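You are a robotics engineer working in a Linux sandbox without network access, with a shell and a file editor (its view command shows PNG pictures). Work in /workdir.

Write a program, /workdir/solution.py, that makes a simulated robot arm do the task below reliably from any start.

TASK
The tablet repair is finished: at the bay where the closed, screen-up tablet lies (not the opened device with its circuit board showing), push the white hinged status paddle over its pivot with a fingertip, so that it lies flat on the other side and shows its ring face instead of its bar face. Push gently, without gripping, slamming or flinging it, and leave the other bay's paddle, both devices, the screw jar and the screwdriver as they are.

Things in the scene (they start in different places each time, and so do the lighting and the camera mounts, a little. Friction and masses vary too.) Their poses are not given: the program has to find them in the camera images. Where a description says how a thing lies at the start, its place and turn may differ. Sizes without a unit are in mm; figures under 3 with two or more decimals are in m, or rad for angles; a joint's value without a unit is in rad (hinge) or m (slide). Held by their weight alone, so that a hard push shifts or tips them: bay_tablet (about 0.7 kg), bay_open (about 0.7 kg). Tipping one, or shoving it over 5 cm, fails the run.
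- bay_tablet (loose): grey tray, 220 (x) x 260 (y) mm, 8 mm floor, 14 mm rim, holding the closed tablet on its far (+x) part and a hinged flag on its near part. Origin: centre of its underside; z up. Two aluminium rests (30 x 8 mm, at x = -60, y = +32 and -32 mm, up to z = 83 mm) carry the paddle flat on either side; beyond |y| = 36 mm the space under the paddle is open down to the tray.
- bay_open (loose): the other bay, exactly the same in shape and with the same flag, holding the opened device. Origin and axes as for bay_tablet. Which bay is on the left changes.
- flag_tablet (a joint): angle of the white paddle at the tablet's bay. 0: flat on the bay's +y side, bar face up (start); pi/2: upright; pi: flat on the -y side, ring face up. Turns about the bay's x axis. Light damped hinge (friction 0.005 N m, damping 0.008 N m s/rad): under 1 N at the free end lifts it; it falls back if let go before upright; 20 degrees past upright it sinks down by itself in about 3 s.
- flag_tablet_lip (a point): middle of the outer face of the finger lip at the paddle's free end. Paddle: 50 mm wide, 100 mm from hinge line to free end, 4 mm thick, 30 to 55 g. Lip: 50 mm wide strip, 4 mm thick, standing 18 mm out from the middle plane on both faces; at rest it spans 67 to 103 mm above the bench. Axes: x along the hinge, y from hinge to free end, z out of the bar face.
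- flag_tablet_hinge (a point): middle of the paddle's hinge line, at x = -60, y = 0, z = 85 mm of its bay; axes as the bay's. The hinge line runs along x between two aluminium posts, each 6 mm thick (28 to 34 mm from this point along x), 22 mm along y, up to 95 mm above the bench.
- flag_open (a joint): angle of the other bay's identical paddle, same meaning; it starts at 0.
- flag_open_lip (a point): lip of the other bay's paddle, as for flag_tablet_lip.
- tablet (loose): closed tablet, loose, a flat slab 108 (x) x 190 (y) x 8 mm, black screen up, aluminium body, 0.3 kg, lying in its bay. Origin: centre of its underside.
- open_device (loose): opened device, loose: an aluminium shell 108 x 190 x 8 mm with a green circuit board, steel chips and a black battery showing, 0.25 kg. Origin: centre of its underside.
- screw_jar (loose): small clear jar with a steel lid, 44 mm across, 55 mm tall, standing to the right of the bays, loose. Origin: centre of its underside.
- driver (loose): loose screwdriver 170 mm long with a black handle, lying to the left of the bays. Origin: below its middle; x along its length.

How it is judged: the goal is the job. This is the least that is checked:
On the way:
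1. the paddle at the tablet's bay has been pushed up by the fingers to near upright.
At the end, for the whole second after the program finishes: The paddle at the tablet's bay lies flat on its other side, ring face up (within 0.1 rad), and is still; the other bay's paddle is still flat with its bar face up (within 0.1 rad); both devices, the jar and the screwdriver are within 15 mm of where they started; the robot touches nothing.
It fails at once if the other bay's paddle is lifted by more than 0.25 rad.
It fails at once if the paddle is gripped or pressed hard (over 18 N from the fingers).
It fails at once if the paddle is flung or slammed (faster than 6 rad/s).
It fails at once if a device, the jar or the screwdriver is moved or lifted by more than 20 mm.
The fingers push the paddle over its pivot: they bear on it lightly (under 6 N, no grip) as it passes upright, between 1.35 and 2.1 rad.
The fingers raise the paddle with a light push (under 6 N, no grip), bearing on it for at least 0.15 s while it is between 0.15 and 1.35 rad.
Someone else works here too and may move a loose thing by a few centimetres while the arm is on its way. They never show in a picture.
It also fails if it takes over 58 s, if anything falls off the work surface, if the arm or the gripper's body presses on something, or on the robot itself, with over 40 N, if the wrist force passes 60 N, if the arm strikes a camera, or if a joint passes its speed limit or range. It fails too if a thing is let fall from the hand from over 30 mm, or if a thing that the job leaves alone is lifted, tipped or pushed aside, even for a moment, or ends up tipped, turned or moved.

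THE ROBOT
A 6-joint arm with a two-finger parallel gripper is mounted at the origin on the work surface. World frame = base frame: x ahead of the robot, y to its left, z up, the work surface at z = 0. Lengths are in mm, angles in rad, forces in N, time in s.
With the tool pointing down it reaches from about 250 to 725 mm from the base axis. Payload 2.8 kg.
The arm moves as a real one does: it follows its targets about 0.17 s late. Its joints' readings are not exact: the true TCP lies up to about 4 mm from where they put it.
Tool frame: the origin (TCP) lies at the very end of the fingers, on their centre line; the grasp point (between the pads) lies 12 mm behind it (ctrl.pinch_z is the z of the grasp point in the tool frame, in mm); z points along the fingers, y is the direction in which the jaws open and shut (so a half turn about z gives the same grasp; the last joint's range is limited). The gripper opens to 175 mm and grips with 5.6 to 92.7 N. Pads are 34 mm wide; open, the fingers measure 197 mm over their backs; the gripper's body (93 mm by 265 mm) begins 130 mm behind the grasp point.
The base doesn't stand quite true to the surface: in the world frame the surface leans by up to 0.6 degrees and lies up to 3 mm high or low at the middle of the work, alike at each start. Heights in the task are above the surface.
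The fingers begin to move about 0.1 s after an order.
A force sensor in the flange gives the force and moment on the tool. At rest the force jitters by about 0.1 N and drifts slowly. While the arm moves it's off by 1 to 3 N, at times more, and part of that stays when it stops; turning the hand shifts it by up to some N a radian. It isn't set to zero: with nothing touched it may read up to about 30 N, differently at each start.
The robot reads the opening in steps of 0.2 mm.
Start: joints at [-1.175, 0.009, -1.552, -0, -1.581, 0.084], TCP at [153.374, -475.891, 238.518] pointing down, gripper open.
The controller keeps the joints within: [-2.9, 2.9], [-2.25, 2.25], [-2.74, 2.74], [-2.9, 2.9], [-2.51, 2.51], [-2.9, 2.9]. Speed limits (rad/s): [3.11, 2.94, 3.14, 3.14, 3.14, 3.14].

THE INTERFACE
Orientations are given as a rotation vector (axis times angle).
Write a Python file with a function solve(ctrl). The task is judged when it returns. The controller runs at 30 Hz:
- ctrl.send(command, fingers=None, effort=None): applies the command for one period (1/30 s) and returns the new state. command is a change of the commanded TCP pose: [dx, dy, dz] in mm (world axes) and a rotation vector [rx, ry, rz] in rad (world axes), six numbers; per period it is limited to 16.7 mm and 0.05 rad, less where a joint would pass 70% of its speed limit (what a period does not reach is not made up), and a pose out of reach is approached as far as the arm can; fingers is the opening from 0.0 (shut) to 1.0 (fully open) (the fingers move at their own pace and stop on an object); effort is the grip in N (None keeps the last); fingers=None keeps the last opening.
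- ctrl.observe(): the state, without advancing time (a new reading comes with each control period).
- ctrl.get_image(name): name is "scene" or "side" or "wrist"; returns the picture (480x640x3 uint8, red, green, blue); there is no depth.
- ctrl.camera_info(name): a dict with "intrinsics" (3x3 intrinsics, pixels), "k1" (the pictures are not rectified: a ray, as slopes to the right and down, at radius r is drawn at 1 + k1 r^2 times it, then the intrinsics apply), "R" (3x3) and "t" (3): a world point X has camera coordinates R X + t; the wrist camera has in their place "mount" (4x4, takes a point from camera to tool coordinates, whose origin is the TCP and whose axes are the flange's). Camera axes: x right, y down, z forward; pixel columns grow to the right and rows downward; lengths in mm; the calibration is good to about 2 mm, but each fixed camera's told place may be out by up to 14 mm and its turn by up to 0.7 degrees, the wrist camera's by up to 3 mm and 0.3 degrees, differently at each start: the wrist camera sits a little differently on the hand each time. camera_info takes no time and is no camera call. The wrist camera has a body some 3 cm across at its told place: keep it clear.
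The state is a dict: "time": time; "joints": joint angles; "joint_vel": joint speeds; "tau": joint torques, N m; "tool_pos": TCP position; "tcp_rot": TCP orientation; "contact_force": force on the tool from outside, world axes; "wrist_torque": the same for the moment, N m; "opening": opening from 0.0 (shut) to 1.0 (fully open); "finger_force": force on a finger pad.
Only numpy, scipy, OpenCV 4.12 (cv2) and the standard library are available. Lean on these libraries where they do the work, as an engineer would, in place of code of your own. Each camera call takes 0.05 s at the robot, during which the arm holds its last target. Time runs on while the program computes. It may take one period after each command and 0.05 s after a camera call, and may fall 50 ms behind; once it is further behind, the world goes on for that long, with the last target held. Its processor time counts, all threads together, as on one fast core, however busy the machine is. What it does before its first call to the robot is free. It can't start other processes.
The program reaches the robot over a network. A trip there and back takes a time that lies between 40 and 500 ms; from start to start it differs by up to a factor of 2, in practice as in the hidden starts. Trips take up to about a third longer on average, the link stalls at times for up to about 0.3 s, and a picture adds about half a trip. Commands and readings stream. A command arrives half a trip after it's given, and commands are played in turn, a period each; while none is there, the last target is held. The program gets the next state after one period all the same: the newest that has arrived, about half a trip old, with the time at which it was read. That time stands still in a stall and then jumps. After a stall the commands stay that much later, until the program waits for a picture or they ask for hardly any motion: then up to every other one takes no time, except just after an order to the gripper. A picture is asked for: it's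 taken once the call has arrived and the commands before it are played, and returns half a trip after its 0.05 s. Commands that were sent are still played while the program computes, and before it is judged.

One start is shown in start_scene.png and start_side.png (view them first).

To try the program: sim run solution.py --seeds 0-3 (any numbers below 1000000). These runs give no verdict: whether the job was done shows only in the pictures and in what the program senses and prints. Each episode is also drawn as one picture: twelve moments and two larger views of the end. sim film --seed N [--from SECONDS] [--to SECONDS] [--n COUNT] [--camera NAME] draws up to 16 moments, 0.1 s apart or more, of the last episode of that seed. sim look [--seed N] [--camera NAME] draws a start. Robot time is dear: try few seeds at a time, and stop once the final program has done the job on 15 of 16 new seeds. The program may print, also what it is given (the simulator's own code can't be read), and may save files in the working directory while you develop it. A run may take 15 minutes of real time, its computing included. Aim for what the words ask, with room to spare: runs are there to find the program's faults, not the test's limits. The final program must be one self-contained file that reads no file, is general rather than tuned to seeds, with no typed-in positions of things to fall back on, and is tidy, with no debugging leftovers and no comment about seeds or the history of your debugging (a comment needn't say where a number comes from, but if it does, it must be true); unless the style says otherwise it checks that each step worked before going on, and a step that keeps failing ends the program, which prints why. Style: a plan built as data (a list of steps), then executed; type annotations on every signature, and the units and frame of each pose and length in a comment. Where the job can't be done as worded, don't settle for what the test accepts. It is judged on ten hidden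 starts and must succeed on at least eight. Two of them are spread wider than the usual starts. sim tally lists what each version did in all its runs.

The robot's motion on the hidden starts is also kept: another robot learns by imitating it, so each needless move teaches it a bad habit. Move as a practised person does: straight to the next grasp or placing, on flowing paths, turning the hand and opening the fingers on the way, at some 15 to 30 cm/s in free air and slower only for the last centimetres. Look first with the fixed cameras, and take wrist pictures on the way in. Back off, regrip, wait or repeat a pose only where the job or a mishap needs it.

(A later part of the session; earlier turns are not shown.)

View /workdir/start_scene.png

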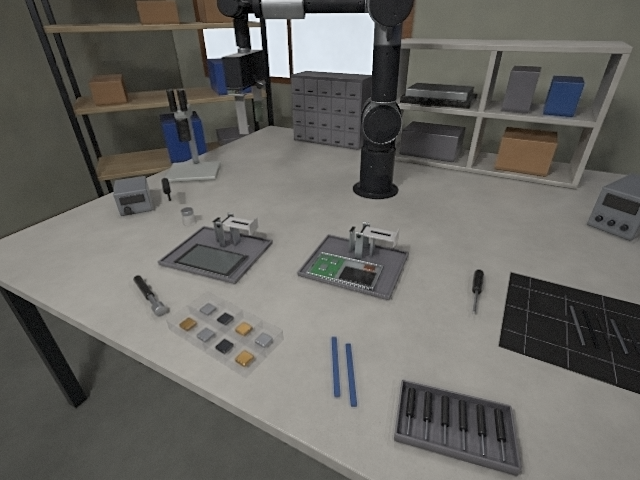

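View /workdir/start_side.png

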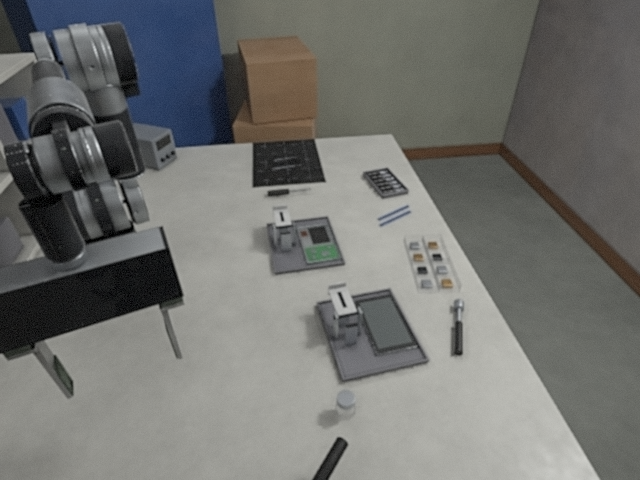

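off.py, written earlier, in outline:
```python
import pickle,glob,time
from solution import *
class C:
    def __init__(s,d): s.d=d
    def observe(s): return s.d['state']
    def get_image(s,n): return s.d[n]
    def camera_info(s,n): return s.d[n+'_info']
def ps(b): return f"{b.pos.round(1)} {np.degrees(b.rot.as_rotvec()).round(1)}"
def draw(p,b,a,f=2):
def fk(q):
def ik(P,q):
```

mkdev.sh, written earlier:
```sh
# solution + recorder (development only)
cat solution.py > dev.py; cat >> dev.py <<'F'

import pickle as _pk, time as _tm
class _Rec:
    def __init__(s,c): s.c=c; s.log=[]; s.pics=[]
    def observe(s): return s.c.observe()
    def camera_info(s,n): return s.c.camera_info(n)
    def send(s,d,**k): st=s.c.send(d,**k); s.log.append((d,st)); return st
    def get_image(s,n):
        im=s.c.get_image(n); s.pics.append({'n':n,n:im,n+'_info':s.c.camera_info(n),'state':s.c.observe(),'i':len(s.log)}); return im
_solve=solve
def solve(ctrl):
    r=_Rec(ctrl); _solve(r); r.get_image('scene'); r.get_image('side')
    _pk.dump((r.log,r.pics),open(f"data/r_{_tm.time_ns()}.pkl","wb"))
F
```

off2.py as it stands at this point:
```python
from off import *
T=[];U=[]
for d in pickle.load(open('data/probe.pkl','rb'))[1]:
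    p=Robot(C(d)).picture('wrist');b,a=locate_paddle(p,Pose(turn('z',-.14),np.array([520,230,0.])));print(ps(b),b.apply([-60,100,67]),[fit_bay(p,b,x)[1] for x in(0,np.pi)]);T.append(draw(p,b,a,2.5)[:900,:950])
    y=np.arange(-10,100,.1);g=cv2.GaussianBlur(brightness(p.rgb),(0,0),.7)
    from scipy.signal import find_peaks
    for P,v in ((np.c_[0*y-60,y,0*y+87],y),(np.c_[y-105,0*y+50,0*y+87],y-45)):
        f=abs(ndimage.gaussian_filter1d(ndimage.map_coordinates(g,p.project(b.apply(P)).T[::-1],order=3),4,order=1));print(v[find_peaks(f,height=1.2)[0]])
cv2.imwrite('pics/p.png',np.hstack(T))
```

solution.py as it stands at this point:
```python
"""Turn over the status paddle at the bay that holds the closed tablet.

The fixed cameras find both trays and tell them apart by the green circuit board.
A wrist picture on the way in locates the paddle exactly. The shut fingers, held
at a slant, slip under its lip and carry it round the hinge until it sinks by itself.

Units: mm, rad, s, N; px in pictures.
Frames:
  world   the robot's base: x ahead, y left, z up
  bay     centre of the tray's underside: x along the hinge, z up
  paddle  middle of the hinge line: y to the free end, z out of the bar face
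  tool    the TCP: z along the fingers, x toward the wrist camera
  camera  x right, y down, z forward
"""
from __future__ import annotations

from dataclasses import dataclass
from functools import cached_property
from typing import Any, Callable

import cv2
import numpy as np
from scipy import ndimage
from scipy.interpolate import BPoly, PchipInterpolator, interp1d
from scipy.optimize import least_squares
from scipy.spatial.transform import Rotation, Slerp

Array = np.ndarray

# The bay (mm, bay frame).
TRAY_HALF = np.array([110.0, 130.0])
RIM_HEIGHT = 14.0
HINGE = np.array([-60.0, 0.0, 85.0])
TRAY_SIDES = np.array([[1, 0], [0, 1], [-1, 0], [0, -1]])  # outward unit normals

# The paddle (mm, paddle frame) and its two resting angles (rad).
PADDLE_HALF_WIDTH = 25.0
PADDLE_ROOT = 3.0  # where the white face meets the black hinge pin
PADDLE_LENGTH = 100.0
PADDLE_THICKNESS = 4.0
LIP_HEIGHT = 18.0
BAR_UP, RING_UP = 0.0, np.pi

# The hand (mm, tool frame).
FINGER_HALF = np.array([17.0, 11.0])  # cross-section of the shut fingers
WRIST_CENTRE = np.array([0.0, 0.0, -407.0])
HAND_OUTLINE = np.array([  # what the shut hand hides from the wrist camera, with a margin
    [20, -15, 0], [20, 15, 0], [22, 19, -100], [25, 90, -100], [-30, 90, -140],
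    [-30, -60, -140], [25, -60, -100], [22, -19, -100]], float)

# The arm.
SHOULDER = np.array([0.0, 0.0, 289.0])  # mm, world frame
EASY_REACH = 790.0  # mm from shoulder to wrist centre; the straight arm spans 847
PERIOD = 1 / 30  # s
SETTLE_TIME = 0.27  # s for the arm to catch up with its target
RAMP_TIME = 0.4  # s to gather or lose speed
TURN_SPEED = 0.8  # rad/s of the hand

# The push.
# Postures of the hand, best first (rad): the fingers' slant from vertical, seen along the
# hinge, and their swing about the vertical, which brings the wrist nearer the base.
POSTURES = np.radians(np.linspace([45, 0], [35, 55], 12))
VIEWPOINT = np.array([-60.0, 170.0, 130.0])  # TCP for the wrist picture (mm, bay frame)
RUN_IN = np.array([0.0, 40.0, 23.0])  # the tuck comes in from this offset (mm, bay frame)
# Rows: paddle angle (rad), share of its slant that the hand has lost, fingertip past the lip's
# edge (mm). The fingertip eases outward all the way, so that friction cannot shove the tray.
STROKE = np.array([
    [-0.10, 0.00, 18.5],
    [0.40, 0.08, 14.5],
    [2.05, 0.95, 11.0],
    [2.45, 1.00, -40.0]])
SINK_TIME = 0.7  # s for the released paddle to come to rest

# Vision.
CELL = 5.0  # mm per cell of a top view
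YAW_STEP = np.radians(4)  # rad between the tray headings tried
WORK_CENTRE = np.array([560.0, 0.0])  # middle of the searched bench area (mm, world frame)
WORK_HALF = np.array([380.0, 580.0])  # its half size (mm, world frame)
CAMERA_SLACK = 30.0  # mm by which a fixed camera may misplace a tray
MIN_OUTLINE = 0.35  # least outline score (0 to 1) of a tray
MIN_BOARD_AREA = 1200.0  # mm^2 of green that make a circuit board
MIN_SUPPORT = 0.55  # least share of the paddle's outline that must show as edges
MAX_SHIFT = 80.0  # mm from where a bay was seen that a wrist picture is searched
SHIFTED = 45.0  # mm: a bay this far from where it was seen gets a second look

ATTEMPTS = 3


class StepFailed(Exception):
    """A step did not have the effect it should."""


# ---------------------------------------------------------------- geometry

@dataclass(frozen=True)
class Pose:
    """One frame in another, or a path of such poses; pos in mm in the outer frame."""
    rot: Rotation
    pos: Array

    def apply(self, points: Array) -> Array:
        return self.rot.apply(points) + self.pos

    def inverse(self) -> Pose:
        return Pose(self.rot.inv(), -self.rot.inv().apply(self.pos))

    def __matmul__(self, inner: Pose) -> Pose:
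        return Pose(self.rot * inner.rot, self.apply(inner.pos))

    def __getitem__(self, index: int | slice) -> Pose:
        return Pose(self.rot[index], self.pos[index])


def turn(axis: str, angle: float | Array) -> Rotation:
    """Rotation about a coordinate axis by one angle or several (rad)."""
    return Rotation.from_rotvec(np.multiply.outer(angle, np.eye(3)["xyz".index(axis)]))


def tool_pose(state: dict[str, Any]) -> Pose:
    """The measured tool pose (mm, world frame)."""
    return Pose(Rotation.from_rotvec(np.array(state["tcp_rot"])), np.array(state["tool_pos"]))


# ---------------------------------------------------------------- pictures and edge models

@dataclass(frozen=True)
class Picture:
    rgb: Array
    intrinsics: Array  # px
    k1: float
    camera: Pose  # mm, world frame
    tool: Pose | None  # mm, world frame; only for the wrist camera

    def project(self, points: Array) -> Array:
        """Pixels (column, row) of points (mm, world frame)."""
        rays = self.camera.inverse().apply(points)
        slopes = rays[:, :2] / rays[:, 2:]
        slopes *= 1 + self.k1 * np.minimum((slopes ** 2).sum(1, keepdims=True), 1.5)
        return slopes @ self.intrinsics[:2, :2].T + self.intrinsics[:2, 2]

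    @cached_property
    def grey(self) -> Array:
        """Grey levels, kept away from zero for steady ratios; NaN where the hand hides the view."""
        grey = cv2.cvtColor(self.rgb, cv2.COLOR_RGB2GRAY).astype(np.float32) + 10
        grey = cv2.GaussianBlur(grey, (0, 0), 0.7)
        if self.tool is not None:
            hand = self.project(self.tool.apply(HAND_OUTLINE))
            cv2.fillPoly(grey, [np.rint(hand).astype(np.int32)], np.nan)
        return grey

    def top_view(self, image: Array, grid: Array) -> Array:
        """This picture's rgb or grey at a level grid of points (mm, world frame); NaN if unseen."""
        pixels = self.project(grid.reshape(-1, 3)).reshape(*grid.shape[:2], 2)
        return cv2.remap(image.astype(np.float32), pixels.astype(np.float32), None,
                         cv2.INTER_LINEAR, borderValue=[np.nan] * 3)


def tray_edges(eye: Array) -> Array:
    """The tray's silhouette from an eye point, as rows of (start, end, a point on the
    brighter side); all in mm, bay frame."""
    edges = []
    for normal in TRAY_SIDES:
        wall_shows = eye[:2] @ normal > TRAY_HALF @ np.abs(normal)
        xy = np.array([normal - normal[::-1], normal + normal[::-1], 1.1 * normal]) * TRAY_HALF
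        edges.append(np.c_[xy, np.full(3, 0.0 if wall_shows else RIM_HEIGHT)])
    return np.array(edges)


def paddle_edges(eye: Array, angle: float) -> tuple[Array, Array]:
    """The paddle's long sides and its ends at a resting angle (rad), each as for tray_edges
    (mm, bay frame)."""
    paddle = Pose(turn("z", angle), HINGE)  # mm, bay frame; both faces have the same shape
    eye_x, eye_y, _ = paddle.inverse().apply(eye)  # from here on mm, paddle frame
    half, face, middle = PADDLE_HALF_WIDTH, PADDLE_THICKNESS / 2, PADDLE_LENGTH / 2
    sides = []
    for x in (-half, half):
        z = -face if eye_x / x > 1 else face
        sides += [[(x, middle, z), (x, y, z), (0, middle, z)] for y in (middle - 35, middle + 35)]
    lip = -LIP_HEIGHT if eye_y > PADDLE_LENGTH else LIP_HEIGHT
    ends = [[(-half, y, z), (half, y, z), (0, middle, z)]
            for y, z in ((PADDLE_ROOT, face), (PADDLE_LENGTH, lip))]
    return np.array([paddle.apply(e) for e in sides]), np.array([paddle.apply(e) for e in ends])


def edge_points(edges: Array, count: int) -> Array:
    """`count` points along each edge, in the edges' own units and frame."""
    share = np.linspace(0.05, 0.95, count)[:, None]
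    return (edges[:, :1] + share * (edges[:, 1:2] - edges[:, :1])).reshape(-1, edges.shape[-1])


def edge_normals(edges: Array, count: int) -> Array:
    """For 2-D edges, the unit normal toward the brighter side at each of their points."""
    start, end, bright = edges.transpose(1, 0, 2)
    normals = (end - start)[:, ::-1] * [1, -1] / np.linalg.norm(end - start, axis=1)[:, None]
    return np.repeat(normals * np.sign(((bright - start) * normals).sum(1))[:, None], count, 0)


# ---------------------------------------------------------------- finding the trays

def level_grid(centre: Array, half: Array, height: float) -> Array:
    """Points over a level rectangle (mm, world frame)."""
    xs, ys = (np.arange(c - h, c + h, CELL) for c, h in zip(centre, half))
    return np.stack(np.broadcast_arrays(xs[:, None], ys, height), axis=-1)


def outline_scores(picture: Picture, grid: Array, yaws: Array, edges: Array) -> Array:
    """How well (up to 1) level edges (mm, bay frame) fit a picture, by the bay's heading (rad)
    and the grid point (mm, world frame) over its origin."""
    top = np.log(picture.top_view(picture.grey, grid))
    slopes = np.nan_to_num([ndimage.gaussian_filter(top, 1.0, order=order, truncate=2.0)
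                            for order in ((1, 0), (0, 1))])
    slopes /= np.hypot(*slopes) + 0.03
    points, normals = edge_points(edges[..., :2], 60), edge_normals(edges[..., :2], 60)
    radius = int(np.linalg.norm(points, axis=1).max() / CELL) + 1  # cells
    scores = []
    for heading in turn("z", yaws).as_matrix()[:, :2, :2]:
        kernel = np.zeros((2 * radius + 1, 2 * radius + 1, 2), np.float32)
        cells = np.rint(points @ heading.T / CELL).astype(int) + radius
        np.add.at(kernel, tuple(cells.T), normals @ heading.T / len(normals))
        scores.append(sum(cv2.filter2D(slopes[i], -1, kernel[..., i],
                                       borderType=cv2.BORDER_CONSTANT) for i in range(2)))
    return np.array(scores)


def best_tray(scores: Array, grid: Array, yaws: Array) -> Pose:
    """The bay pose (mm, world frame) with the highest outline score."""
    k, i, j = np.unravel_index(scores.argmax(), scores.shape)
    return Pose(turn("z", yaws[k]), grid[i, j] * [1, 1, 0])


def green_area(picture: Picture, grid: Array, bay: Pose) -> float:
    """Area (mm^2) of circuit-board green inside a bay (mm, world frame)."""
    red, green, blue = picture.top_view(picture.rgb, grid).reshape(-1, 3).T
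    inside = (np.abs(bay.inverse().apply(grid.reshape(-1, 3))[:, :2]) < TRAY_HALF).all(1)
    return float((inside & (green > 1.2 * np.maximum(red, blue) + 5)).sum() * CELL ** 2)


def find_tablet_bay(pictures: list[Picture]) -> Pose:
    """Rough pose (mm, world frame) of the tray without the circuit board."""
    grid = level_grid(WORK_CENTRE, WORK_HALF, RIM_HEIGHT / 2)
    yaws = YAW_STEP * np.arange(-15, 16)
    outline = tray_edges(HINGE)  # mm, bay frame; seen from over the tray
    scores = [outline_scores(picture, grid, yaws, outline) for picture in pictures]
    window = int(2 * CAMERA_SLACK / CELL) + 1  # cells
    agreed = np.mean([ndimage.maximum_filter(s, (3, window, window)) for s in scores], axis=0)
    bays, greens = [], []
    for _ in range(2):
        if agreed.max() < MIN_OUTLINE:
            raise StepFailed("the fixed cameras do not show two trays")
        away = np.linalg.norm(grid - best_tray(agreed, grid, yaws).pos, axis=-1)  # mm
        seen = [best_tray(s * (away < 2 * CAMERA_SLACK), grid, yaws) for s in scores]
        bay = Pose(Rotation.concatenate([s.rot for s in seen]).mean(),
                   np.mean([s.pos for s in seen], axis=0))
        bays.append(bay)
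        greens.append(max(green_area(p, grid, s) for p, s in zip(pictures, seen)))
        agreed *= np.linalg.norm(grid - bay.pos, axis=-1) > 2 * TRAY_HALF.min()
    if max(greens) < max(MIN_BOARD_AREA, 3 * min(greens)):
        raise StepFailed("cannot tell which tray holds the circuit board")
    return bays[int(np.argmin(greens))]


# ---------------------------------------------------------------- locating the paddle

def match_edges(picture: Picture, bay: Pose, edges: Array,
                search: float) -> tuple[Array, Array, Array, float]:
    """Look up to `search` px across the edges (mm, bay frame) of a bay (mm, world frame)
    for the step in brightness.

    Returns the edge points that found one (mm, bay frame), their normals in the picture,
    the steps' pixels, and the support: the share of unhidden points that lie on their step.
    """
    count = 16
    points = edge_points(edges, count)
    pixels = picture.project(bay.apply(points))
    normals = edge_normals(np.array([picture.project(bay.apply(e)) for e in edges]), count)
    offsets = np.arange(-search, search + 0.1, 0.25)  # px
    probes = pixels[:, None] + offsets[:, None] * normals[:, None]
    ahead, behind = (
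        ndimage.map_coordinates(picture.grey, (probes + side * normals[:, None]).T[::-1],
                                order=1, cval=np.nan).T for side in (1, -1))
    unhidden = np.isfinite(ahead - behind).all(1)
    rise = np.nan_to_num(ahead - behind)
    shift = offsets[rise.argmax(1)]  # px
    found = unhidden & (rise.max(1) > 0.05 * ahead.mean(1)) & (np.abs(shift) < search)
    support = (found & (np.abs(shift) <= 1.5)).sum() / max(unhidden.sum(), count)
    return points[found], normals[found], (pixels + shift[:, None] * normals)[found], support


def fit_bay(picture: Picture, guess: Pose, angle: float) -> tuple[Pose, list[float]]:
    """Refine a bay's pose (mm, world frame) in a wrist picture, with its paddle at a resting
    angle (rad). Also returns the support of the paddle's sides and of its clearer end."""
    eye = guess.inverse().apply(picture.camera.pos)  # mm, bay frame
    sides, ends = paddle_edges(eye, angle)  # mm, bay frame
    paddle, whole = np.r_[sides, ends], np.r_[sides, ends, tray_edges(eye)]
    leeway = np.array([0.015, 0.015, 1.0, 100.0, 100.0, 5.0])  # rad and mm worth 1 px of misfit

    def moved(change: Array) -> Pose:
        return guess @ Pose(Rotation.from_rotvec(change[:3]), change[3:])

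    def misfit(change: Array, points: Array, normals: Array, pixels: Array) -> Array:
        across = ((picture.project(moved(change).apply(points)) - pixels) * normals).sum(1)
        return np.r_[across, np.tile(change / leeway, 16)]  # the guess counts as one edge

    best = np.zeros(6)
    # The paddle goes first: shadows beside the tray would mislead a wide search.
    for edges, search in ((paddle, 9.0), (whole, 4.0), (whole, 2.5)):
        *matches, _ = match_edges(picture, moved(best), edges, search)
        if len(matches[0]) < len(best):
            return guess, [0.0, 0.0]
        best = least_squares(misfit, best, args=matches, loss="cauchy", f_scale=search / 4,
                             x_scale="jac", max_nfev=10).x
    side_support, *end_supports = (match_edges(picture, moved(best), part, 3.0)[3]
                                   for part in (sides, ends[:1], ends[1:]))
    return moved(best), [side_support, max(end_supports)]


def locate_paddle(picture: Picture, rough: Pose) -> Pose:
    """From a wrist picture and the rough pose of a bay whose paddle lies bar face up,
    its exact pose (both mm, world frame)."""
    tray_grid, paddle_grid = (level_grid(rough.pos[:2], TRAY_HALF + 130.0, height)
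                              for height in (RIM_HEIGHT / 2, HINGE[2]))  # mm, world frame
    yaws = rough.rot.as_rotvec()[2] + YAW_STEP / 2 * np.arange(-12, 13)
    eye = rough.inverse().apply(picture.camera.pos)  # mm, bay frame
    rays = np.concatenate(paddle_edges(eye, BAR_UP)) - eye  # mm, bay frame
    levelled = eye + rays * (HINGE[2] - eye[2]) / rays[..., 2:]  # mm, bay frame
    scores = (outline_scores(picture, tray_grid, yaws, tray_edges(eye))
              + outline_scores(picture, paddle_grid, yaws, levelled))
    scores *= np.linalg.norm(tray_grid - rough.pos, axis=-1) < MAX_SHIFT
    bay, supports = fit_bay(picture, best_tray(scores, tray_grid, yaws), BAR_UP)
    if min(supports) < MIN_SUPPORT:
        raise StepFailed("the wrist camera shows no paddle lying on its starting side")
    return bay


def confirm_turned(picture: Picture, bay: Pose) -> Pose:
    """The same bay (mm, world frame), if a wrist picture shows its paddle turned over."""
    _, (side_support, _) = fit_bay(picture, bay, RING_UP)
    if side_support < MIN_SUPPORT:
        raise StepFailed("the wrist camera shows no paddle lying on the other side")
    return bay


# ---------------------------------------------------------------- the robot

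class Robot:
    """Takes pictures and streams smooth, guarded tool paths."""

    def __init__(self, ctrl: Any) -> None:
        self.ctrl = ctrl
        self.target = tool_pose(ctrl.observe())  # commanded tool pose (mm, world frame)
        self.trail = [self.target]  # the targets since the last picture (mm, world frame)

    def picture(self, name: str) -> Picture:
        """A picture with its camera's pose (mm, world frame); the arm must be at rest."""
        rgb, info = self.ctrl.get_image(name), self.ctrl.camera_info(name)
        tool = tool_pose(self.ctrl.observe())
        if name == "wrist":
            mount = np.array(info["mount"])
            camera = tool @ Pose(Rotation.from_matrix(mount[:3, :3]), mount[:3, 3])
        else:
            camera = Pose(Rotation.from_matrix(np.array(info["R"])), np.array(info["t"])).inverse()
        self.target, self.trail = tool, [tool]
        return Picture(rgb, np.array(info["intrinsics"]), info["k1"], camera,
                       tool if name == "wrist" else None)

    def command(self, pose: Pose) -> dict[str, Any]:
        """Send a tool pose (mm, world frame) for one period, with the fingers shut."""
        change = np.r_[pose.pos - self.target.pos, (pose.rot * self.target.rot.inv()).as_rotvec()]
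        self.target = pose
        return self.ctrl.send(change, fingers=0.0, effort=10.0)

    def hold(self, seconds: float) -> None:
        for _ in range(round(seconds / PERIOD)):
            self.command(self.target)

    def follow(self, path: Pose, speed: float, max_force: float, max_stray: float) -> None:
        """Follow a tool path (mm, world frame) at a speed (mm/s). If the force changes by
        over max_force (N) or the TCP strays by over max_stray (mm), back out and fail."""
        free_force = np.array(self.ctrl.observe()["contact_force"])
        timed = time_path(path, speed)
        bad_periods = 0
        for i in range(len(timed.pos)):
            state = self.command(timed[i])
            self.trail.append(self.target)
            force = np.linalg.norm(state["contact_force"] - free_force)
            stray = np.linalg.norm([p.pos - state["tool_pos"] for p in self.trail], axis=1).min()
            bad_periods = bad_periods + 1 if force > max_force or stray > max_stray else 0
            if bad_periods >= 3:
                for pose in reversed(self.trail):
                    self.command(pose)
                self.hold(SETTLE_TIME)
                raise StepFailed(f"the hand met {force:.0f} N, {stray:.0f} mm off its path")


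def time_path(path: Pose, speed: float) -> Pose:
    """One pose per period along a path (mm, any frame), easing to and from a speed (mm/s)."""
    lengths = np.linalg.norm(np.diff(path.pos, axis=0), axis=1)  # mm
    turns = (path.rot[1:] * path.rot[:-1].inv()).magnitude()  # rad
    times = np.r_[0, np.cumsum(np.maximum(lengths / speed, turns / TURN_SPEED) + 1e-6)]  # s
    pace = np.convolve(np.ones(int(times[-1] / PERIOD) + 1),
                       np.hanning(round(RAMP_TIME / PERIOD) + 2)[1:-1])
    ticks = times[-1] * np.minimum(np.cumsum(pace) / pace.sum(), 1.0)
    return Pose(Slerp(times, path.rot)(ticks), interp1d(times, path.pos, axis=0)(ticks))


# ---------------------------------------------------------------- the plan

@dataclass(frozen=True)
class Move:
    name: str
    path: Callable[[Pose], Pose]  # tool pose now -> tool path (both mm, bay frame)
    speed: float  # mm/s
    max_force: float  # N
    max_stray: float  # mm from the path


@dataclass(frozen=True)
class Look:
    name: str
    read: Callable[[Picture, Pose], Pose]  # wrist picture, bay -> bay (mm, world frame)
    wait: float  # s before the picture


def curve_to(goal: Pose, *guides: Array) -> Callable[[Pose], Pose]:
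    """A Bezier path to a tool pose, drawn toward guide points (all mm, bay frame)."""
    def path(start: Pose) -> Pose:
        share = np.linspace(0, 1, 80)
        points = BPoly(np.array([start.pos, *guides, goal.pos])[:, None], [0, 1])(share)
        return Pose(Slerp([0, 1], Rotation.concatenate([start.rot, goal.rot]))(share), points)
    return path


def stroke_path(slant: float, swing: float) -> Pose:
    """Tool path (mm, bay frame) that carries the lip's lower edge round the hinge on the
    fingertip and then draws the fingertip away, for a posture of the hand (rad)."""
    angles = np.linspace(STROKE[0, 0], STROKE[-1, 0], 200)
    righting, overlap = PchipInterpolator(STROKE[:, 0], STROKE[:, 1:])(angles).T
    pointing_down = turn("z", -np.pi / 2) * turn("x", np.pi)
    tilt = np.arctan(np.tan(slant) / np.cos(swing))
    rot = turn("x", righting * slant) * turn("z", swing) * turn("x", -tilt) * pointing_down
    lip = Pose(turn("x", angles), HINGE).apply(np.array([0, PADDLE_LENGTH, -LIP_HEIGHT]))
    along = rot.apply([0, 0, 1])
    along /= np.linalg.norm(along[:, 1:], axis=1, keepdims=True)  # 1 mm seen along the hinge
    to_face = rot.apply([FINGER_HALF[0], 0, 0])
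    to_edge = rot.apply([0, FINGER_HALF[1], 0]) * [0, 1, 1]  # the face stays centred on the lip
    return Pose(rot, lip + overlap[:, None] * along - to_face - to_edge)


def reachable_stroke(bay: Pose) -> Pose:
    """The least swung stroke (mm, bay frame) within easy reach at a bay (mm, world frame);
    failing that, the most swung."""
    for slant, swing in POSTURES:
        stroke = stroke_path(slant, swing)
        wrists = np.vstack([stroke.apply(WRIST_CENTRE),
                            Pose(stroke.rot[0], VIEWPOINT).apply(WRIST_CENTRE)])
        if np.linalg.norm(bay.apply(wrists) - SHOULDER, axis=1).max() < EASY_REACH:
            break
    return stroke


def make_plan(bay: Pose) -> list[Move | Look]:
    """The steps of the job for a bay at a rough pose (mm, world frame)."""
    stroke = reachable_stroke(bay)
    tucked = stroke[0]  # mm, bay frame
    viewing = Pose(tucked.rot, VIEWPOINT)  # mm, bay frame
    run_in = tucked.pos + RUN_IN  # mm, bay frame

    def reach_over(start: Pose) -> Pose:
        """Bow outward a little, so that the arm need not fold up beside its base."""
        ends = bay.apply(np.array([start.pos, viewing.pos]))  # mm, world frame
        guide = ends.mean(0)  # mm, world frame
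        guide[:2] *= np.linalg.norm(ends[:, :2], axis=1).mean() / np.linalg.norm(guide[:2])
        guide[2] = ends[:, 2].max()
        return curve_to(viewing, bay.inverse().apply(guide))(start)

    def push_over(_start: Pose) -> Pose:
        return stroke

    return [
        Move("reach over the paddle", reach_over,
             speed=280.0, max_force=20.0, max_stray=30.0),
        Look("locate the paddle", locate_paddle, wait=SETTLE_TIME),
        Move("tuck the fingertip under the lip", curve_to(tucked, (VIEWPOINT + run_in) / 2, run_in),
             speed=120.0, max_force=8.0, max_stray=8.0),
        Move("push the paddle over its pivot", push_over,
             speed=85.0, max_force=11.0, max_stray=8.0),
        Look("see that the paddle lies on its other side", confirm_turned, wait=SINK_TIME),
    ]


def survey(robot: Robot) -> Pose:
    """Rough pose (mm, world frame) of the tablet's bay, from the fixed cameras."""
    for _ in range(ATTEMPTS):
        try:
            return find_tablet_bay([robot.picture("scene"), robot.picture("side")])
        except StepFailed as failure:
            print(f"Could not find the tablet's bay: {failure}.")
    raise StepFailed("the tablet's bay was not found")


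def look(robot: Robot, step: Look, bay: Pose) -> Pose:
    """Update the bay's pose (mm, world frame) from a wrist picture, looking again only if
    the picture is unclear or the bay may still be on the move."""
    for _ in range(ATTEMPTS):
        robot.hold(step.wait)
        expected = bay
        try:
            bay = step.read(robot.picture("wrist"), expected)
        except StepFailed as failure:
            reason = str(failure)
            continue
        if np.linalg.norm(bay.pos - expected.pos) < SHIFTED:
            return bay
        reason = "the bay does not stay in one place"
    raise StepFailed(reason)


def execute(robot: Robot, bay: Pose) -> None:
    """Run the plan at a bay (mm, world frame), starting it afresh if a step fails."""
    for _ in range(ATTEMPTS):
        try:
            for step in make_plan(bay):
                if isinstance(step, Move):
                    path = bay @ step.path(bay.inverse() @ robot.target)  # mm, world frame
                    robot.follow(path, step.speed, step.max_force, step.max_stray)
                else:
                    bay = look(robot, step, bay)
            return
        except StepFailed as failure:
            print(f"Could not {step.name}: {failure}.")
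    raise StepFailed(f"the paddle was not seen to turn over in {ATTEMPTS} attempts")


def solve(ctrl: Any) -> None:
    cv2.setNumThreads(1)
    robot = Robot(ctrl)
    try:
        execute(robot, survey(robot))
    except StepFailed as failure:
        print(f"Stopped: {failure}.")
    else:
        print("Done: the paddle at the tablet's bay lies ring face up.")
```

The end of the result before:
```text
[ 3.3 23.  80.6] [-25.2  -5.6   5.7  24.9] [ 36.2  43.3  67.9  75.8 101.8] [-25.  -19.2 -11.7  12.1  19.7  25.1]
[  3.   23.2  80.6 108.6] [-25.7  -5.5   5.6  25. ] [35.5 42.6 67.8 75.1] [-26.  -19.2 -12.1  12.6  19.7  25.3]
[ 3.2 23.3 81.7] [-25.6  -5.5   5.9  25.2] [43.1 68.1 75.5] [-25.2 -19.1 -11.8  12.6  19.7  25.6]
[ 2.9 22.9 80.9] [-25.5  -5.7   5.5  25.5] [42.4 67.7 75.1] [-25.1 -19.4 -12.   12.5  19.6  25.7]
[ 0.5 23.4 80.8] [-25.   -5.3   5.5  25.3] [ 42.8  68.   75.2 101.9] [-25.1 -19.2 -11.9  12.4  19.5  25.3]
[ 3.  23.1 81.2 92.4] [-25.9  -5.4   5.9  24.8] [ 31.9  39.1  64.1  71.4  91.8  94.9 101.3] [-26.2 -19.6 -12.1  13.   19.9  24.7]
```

```bash
cd /workdir; python3 - <<'E'
s=open('solution.py').read()
def rep(a,b):
    global s
    assert a in s,a
    s=s.replace(a,b)
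def between(a,b,new):
    global s
    i=s.index(a);j=s.index(b,i);s=s[:i]+new+s[j:]
rep("BAR_UP, RING_UP =","MARK_CENTRE = np.array([0.0, 52.0])  # of the bar and of the ring\nBAR_HALF = np.array([5.6, 29.0])\nRING_RADIUS = 19.5\nBAR_UP, RING_UP =")
rep("[20, -15, 0], [20, 15, 0], [22, 19, -100], [25, 90, -100]","[22, -16, 0], [22, 16, 0], [22, 19, -100], [25, 90, -100]")
rep("TRAY_SIDES = np.array([[1, 0], [0, 1], [-1, 0], [0, -1]])  # outward unit normals\n","")
between("def tray_edges","def edge_points",'''def dark_rectangle(half: Array) -> Array:
    """The edges of a dark rectangle about the origin, in the order +x, +y, -x, -y, as rows of
    (start, end, a point on the brighter side); 2-D, in the units and frame of its half size."""
    normals = np.array([[1, 0], [0, 1], [-1, 0], [0, -1]])
    return np.array([[n - n[::-1], n + n[::-1], 1.1 * n] for n in normals]) * half


def at_heights(edges: Array, heights: float | Array) -> Array:
    """2-D edges raised to one height, or to one each (mm, the edges' frame)."""
    return np.dstack([edges, np.broadcast_to(np.reshape(heights, (-1, 1)), edges.shape[:2])])


def tray_edges(eye: Array) -> Array:
    """The edges of the tray's silhouette from an eye point (all mm, bay frame)."""
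    wall_shows = np.r_[eye[:2] > TRAY_HALF, eye[:2] < -TRAY_HALF]
    return at_heights(dark_rectangle(TRAY_HALF), np.where(wall_shows, 0.0, RIM_HEIGHT))


def paddle_parts(eye: Array, angle: float) -> list[Array]:
    """The groups of edges that an eye point must see (all mm, bay frame) of the paddle at a
    resting angle (rad). The lip is left out: which of its edges show depends on the light."""
    paddle = Pose(turn("z", angle), HINGE)  # mm, bay frame; both faces have the same shape
    eye_x = paddle.inverse().apply(eye)[0]  # from here on mm, paddle frame
    half, face, middle = PADDLE_HALF_WIDTH, PADDLE_THICKNESS / 2, PADDLE_LENGTH / 2
    sides = np.array([[(x, middle), (x, y), (0, middle)]
                      for x in (-half, half) for y in (middle - 35, middle + 35)])
    if angle == BAR_UP:
        root = np.array([[(-half, PADDLE_ROOT), (half, PADDLE_ROOT), (0, middle)]])
        on_face = [root, MARK_CENTRE + dark_rectangle(BAR_HALF)]
    else:
        tangent = RING_RADIUS * np.array([[1, -0.15, 0], [1, 0.15, 0], [2, 0, 0]])
        on_face = [MARK_CENTRE + [turn("z", k * np.pi / 4).apply(tangent)[:, :2] for k in range(8)]]
    parts = [at_heights(sides, np.where(eye_x / sides[:, 0, 0] > 1, -face, face)),
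             *(at_heights(edges, face) for edges in on_face)]
    return [np.array([paddle.apply(edge) for edge in part]) for part in parts]


''')
rep("def outline_scores(picture: Picture, grid: Array, yaws: Array, edges: Array) -> Array:","def outline_scores(picture: Picture, grid: Array, yaws: Array, edges: Array,\n                   contrast: float) -> Array:")
rep("over its origin.\"\"\"","over its origin. An edge counts half if its log\n    brightness changes by `contrast` per cell.\"\"\"")
rep("np.hypot(*slopes) + 0.03","np.hypot(*slopes) + contrast")
rep("yaws, outline) for","yaws, outline, contrast=0.03) for")
between("def fit_bay","    leeway =",'''def fit_bay(picture: Picture, guess: Pose, angle: float) -> tuple[Pose, float]:
    """Refine a bay's pose (mm, world frame) in a wrist picture, with its paddle at a resting
    angle (rad). Also returns the support of the paddle's least clear part."""
    eye = guess.inverse().apply(picture.camera.pos)  # mm, bay frame
    parts = paddle_parts(eye, angle)  # mm, bay frame
    paddle, whole = np.concatenate(parts), np.concatenate([*parts, tray_edges(eye)])
''')
rep("return guess, [0.0, 0.0]","return guess, 0.0")
between("    side_support, *end","# ---------------------------------------------------------------- the robot",'''    return moved(best), min(match_edges(picture, moved(best), part, 3.0)[3] for part in parts)


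def locate_bay(picture: Picture, rough: Pose, angle: float) -> Pose:
    """From a wrist picture and the rough pose of a bay whose paddle rests at an angle (rad),
    its exact pose (both mm, world frame)."""
    tray_grid, paddle_grid = (level_grid(rough.pos[:2], TRAY_HALF + 130.0, height)
                              for height in (RIM_HEIGHT / 2, HINGE[2]))  # mm, world frame
    yaws = rough.rot.as_rotvec()[2] + YAW_STEP / 2 * np.arange(-12, 13)
    eye = rough.inverse().apply(picture.camera.pos)  # mm, bay frame
    paddle = np.concatenate(paddle_parts(eye, angle))  # mm, bay frame
    scores = (outline_scores(picture, tray_grid, yaws, tray_edges(eye), contrast=0.03)
              + 2 * outline_scores(picture, paddle_grid, yaws, paddle, contrast=0.1))
    scores *= np.linalg.norm(tray_grid - rough.pos, axis=-1) < MAX_SHIFT
    for _ in range(CANDIDATES):
        guess = best_tray(scores, tray_grid, yaws)  # mm, world frame
        bay, support = fit_bay(picture, guess, angle)
        if support >= MIN_SUPPORT:
            return bay
        scores *= np.linalg.norm((tray_grid - guess.pos)[..., :2], axis=-1) > 1.5 * CELL
    mark = "bar" if angle == BAR_UP else "ring"
    raise StepFailed(f"the wrist camera shows no paddle lying flat with its {mark} face up")


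''')
rep("MIN_SUPPORT = 0.55  # least share of the paddle's outline that must show as edges","MIN_SUPPORT = 0.6  # least share of each part of the paddle that must show as edges\nCANDIDATES = 4  # places tried for the paddle in one wrist picture")
rep("MAX_SHIFT = 80.0","MAX_SHIFT = 100.0")
rep("    read: Callable[[Picture, Pose], Pose]  # wrist picture, bay -> bay (mm, world frame)\n","    paddle_angle: float  # rad at which the paddle must be resting\n")
rep("locate_paddle, wait","BAR_UP, wait");rep('lies on its other side", confirm_turned,','lies ring face up", RING_UP,')
rep('step.read(robot.picture("wrist"), expected)','locate_bay(robot.picture("wrist"), expected, step.paddle_angle)')
rep('''        if np.linalg.norm(bay.pos - expected.pos) < SHIFTED:
''','''        shift = np.linalg.norm(bay.pos - expected.pos)  # mm
        print(f"Looked to {step.name}: the bay is {shift:.0f} mm from where it was last seen.")
        if shift < SHIFTED:
''')
open('solution.py','w').write(s)
E
cat > rob.py <<'E'
from off import *
import dataclasses
np.set_printoptions(suppress=True);rng=np.random.default_rng(0);T=[]
for f in sorted(glob.glob('data/r_*')):
    log,pics=pickle.load(open(f,'rb'));P=[Robot(C(d)).picture(d['n']) for d in pics];r=find_tablet_bay(P[:2]);first=None
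    for p in P:
        if p.tool is None: continue
        a=np.pi if r.inverse().apply(p.tool.pos)[1]<30 else 0.
        b=locate_bay(p,r,a);lip=b.apply([-60,100,67]);E=[];fail=ghost=0
        if first is None:
            first=b;im=cv2.resize(p.rgb,None,fx=3,fy=3,interpolation=2)
            ed=np.concatenate([*paddle_parts(b.inverse().apply(p.camera.pos),a),[[(-85,100,z),(-35,100,z),(0,0,0)] for z in(67,103)]])
            for u in p.project(b.apply(edge_points(ed,6))): cv2.circle(im,tuple(np.rint(u*3+1).astype(int).tolist()),1,(255,0,0),-1)
            T.append(im[270:840,740:1060,::-1])
        for k in range(10):
            g=Pose(turn('z',b.rot.as_rotvec()[2]+rng.uniform(-.2,.2)),np.r_[b.pos[:2]+rng.uniform(-60,60,2),0])
            q=p if k<5 else dataclasses.replace(p,rgb=np.clip(p.rgb*.35+110+rng.normal(0,2,p.rgb.shape),0,255).astype('u1'))
            try:E.append(np.linalg.norm(locate_bay(q,g,a).apply([-60,100,67])-lip))
            except StepFailed: fail+=1
            if k%3==0:
              try:locate_bay(q,g,np.pi-a);ghost+=1
              except StepFailed: pass
        print('' if b is first else '    ',round(a),ps(b),'sup',round(fit_bay(p,b,a)[1],2),'dlip',(first.inverse().apply(lip)-[-60,100,67]).round(1),'spread',round(max(E),1),'fail',fail,'ghost',ghost)
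cv2.imwrite('pics/p.png',np.vstack([np.hstack(T[i:i+6]) for i in(0,6)]))
E
python3 rob.py
```

View /workdir/pics/p.png

```text
 0 [527.8 -82.9   2. ] [-0.1 -0.6 25.1] sup 1.0 dlip [ 0.  0. -0.] spread 1.4 fail 0 ghost 0
     3 [528.2 -85.    6. ] [-0.  -0.4 25. ] sup 1.0 dlip [-0.3 -2.1  4.4] spread 0.6 fail 0 ghost 0
 0 [545.7 238.    0.2] [ 0.1 -0.7 -8. ] sup 1.0 dlip [-0.  0.  0.] spread 0.7 fail 0 ghost 0
     3 [544.3 239.2  -0.3] [ 0.1  0.1 -6.9] sup 1.0 dlip [-2.5 -0.3  0.4] spread 1.6 fail 0 ghost 0
 0 [ 463.3 -205.8    0.6] [ -0.3   0.2 -15.2] sup 1.0 dlip [0. 0. 0.] spread 3.9 fail 0 ghost 0
     3 [ 465.1 -203.6   -0.8] [  0.2   0.1 -13.5] sup 1.0 dlip [-1.7  0.2 -0.4] spread 3.7 fail 0 ghost 0
 0 [ 637.3 -171.2    1.8] [-0.2  0.3 -9. ] sup 1.0 dlip [0. 0. 0.] spread 1.1 fail 0 ghost 0
     3 [ 637.9 -167.8    0.8] [ 0.2  0.1 -7.3] sup 1.0 dlip [-3.   1.3 -0.4] spread 1.8 fail 0 ghost 0
 0 [ 638.6 -230.5    3.8] [ -0.2   0.2 -17.3] sup 0.81 dlip [-0.  0.  0.] spread 1.0 fail 0 ghost 0
     3 [ 639.7 -230.     3.8] [  0.1   0.3 -16.5] sup 1.0 dlip [-0.5 -0.4  0.5] spread 3.8 fail 0 ghost 0
 0 [605.  299.4   0.2] [ 0.  -0.6 -4.7] sup 1.0 dlip [-0.  0.  0.] spread 0.2 fail 0 ghost 0
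     3 [602.5 299.8   1. ] [-0.1 -0.3 -4.1] sup 1.0 dlip [-3.2 -0.2  1. ] spread 0.4 fail 0 ghost 0
 0 [ 637.3 -171.2    1.8] [-0.2  0.3 -9. ] sup 1.0 dlip [0. 0. 0.] spread 1.1 fail 0 ghost 0
     3 [ 637.5 -166.4    0.7] [ 0.1  0.2 -7.6] sup 1.0 dlip [-3.1  2.9 -0.6] spread 2.1 fail 0 ghost 0
 0 [605.  299.4   0.2] [ 0.  -0.6 -4.7] sup 1.0 dlip [-0.  0.  0.] spread 0.3 fail 0 ghost 0
     3 [603.3 301.1   0.8] [-0.1 -0.4 -4.9] sup 1.0 dlip [-1.2  2.   0.6] spread 0.3 fail 0 ghost 0
 0 [ 589.3 -307.7    1.5] [-1.   0.1 13. ] sup 1.0 dlip [0. 0. 0.] spread 1.2 fail 0 ghost 0
     0 [ 589.  -309.1    3.1] [-0.9  0.3 14.1] sup 1.0 dlip [-2.1 -2.4  2. ] spread 2.7 fail 0 ghost 0
 0 [491.  -89.8   0.2] [ 0.   1.1 -2.4] sup 1.0 dlip [0. 0. 0.] spread 0.7 fail 0 ghost 0
     0 [491.3 -90.9   0.7] [-0.1  0.8 -2.5] sup 1.0 dlip [ 0.  -0.8  0. ] spread 0.4 fail 0 ghost 0
 0 [505.9 246.7   1.3] [-0.1 -0.3 19.1] sup 1.0 dlip [0. 0. 0.] spread 1.3 fail 0 ghost 0
     0 [507.5 244.2   1.9] [-0.  -0.4 20.2] sup 1.0 dlip [-1.4 -4.3  0.6] spread 0.6 fail 0 ghost 0
 0 [ 628.2 -237.1    7.5] [  0.   -0.9 -18.6] sup 1.0 dlip [-0.  0.  0.] spread 6.4 fail 0 ghost 0
     0 [ 628.  -237.     6.7] [  0.1  -0.9 -18.5] sup 1.0 dlip [-0.2 -0.1 -0.6] spread 1.7 fail 0 ghost 0
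     0 [ 625.  -242.9    5. ] [ -0.    0.6 -17.4] sup 1.0 dlip [-1.6 -7.5 -1.4] spread 1.1 fail 0 ghost 0
```

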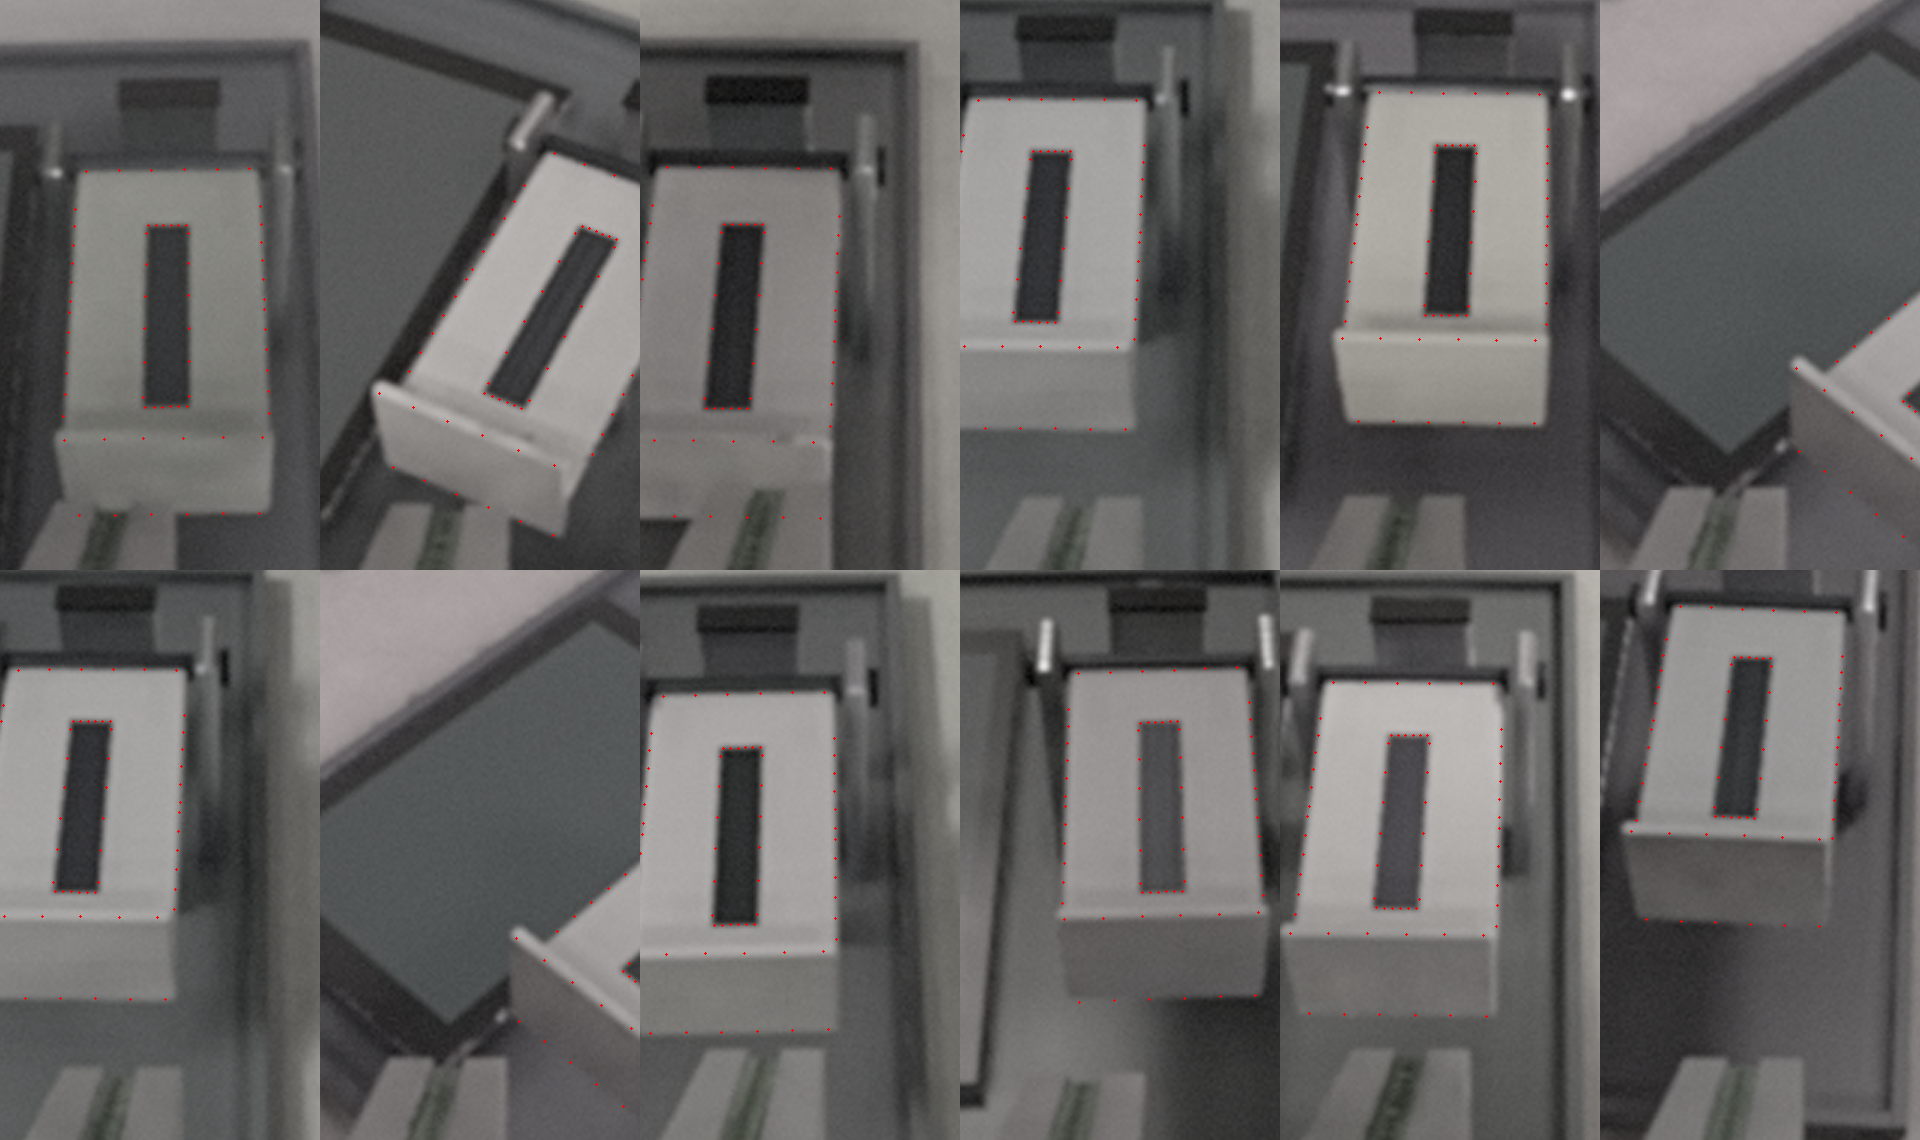

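```bash
cd /workdir; sed -i 's/100.0, 100.0, 5.0\]/100.0, 100.0, 2.5]/; s/\[-0.10, 0.00, 18.5\]/[-0.10, 0.00, 19.5]/; s/\[0.40, 0.08, 14.5\]/[0.40, 0.08, 15.5]/; s/\[2.05, 0.95, 11.0\]/[2.05, 0.95, 12.5]/' solution.py; python3 rob.py; sh mkdev.sh; sim run dev.py --seeds 109,113 | grep -v 'drawn\|printed'; sim tally | tail -2
```

```text
 0 [528.1 -83.3   1.6] [-0.1 -0.6 25.1] sup 1.0 dlip [-0.  0.  0.] spread 0.6 fail 0 ghost 0
     3 [527.7 -84.5   0.8] [-0.1 -0.  24.9] sup 1.0 dlip [ 0.  -1.   0.1] spread 3.2 fail 0 ghost 0
 0 [545.7 238.    0.1] [ 0.1 -0.7 -8.1] sup 1.0 dlip [0. 0. 0.] spread 0.4 fail 0 ghost 0
     3 [544.2 239.2  -0.1] [ 0.1  0.2 -6.9] sup 1.0 dlip [-2.6 -0.2  0.7] spread 1.3 fail 0 ghost 0
 0 [ 463.3 -206.2    0.2] [ -0.4   0.1 -15.2] sup 1.0 dlip [-0.  0.  0.] spread 4.2 fail 0 ghost 0
     3 [ 465.  -203.5   -0.3] [  0.2   0.1 -13.5] sup 1.0 dlip [-2.   0.5  0.5] spread 4.1 fail 0 ghost 0
 0 [ 637.5 -171.6    1.4] [-0.3  0.3 -8.9] sup 1.0 dlip [0. 0. 0.] spread 0.8 fail 0 ghost 0
     3 [ 637.9 -167.7    0.3] [ 0.2  0.1 -7.3] sup 1.0 dlip [-3.   1.8 -0.5] spread 2.0 fail 0 ghost 0
seed 109: ran (12.82 s, 0.52 s of it while the program computed)
  peaks (forces smoothed over 0.04 s; joint_speed as a share of its limit): {'wrist_N': 2.43, 'joint_speed': 0.38}
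    Looked to locate the paddle: the bay is 33 mm from where it was last seen.
    Looked to see that the paddle lies ring face up: the bay is 6 mm from where it was last seen.
    Done: the paddle at the tablet's bay lies ring face up.
seed 113: ran (14.27 s, 0.58 s of it while the program computed)
  peaks (forces smoothed over 0.04 s; joint_speed as a share of its limit): {'wrist_N': 2.92, 'joint_speed': 0.35}
    Looked to locate the paddle: the bay is 8 mm from where it was last seen.
    Looked to see that the paddle lies ring face up: the bay is 2 mm from where it was last seen.
    Done: the paddle at the tablet's bay lies ring face up.
2 run
version 10, dev.py: 2 runs, on seeds 109,113; peak wrist force 3 N, highest fall 0 mm, largest shift of a thing to be left alone 0 mm
The program as it stands hasn't run.
Traceback (most recent call last):
  File "/workdir/rob.py", line 9, in <module>
    b=locate_bay(p,r,a);lip=b.apply([-60,100,67]);E=[];fail=ghost=0
  File "/workdir/solution.py", line 348, in locate_bay
    raise StepFailed(f"the wrist camera shows no paddle lying flat with its {mark} face up")
solution.StepFailed: the wrist camera shows no paddle lying flat with its bar face up
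```

```bash
cd /workdir; python3 - <<'E'
s=open('solution.py').read()
def rep(a,b):
    global s
    assert a in s,a
    s=s.replace(a,b)
i=s.index("    if angle == BAR_UP:\n        root");j=s.index("    return [np.array([paddle.apply")
s=s[:i]+'''    if angle == BAR_UP:
        mark = dark_rectangle(BAR_HALF)
    else:
        tangent = RING_RADIUS * np.array([[1, -0.15, 0], [1, 0.15, 0], [2, 0, 0]])
        mark = np.array([turn("z", k * np.pi / 4).apply(tangent)[:, :2] for k in range(8)])
    parts = [at_heights(sides, np.where(eye_x / sides[:, 0, 0] > 1, -face, face)),
             at_heights(MARK_CENTRE + mark, face)]
'''+s[j:]
rep("PADDLE_ROOT = 3.0  # where the white face meets the black hinge pin\n","")
rep('''The groups of edges that an eye point must see (all mm, bay frame) of the paddle at a
    resting angle (rad). The lip is left out: which of its edges show depends on the light.''','''The edges of the paddle's sides and of its mark from an eye point (all mm, bay frame), at
    a resting angle (rad). Its ends are left out: which edges show there depends on the light.''')
rep("MIN_SUPPORT = 0.6 ","MIN_SUPPORT = 0.65 ")
open('solution.py','w').write(s)
E
python3 rob.py
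```

```text
 0 [528.  -83.2   1.6] [-0.1 -0.6 25.1] sup 1.0 dlip [ 0. -0.  0.] spread 0.5 fail 0 ghost 0
     3 [527.7 -84.5   0.8] [-0.1 -0.  24.9] sup 1.0 dlip [ 0.1 -1.1  0. ] spread 3.2 fail 0 ghost 0
 0 [545.7 238.    0.1] [ 0.1 -0.7 -8. ] sup 1.0 dlip [0. 0. 0.] spread 0.4 fail 0 ghost 0
     3 [544.2 239.2  -0.1] [ 0.1  0.2 -6.9] sup 1.0 dlip [-2.6 -0.2  0.6] spread 1.3 fail 0 ghost 0
 0 [ 465.5 -203.5    3.8] [ -0.2  -0.9 -14.7] sup 1.0 dlip [0. 0. 0.] spread 3.7 fail 0 ghost 0
     3 [ 465.  -203.5   -0.3] [  0.2   0.1 -13.5] sup 1.0 dlip [-1.5 -1.8 -2.6] spread 4.1 fail 0 ghost 0
 0 [ 637.5 -171.7    1.2] [-0.2  0.3 -8.8] sup 1.0 dlip [0. 0. 0.] spread 0.7 fail 0 ghost 0
     3 [ 637.9 -167.7    0.3] [ 0.2  0.1 -7.3] sup 1.0 dlip [-3.   1.9 -0.4] spread 2.0 fail 0 ghost 0
 0 [ 638.8 -232.1    1.9] [ -0.3   0.1 -17.1] sup 1.0 dlip [0. 0. 0.] spread 1.3 fail 0 ghost 0
     3 [ 639.9 -228.7    0.8] [  0.1   0.  -15.7] sup 1.0 dlip [-2.2  1.7 -0.5] spread 3.5 fail 0 ghost 0
 0 [605.1 299.3   0.1] [-0.  -0.6 -4.7] sup 1.0 dlip [0. 0. 0.] spread 0.3 fail 0 ghost 0
     3 [602.7 299.9   0.5] [-0.1 -0.4 -4.1] sup 1.0 dlip [-3.  -0.1  0.4] spread 0.4 fail 0 ghost 0
 0 [ 637.5 -171.7    1.2] [-0.2  0.3 -8.8] sup 1.0 dlip [0. 0. 0.] spread 0.7 fail 0 ghost 0
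     3 [ 637.6 -166.5    0.2] [ 0.1  0.1 -7.6] sup 1.0 dlip [-2.9  3.5 -0.4] spread 2.0 fail 0 ghost 0
 0 [605.1 299.3   0.1] [-0.  -0.6 -4.7] sup 1.0 dlip [0. 0. 0.] spread 0.3 fail 0 ghost 0
     3 [603.6 301.2   0.4] [-0.1 -0.5 -4.9] sup 1.0 dlip [-1.   2.1  0.2] spread 0.4 fail 0 ghost 0
 0 [ 589.7 -308.4    0.6] [-1.   0.  13.1] sup 1.0 dlip [-0.  0.  0.] spread 0.4 fail 0 ghost 0
     0 [ 589.4 -309.4    2.5] [-0.8  0.2 14.2] sup 1.0 dlip [-2.2 -2.3  2.4] spread 2.3 fail 0 ghost 0
 0 [491.  -89.8   0.1] [-0.   1.2 -2.4] sup 1.0 dlip [0. 0. 0.] spread 0.6 fail 0 ghost 0
     0 [491.4 -90.9   0.3] [-0.   0.7 -2.5] sup 1.0 dlip [ 0.1 -1.  -0.3] spread 0.3 fail 0 ghost 0
 0 [505.9 246.    0.1] [-0.2 -0.1 19.1] sup 1.0 dlip [0. 0. 0.] spread 0.8 fail 0 ghost 0
     0 [507.6 243.8   1.3] [ 0.  -0.4 20.2] sup 1.0 dlip [-1.4 -4.   1. ] spread 0.7 fail 0 ghost 0
 0 [ 625.7 -242.5    1.1] [ -0.2   0.  -18.8] sup 1.0 dlip [0. 0. 0.] spread 0.9 fail 0 ghost 0
     0 [ 625.5 -242.2    0.6] [ -0.1   0.1 -18.7] sup 1.0 dlip [-0.3  0.1 -0.3] spread 0.7 fail 0 ghost 0
     0 [ 625.3 -244.3    3.6] [ -0.1   0.3 -17.3] sup 1.0 dlip [-2.  -3.6  2.9] spread 1.8 fail 0 ghost 0
 0 [ 625.7 -242.5    1.1] [ -0.2   0.  -18.8] sup 1.0 dlip [0. 0. 0.] spread 1.5 fail 0 ghost 0
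     3 [ 628.  -239.5    0.6] [ -0.3   0.2 -19.5] sup 1.0 dlip [ 2.6  4.4 -0.7] spread 3.8 fail 0 ghost 0
 0 [505.9 246.    0.1] [-0.2 -0.1 19.1] sup 1.0 dlip [0. 0. 0.] spread 0.9 fail 0 ghost 0
     3 [507.5 246.6   1. ] [-0.3 -0.3 18.9] sup 1.0 dlip [1.7 0.4 0.3] spread 1.4 fail 0 ghost 0
```

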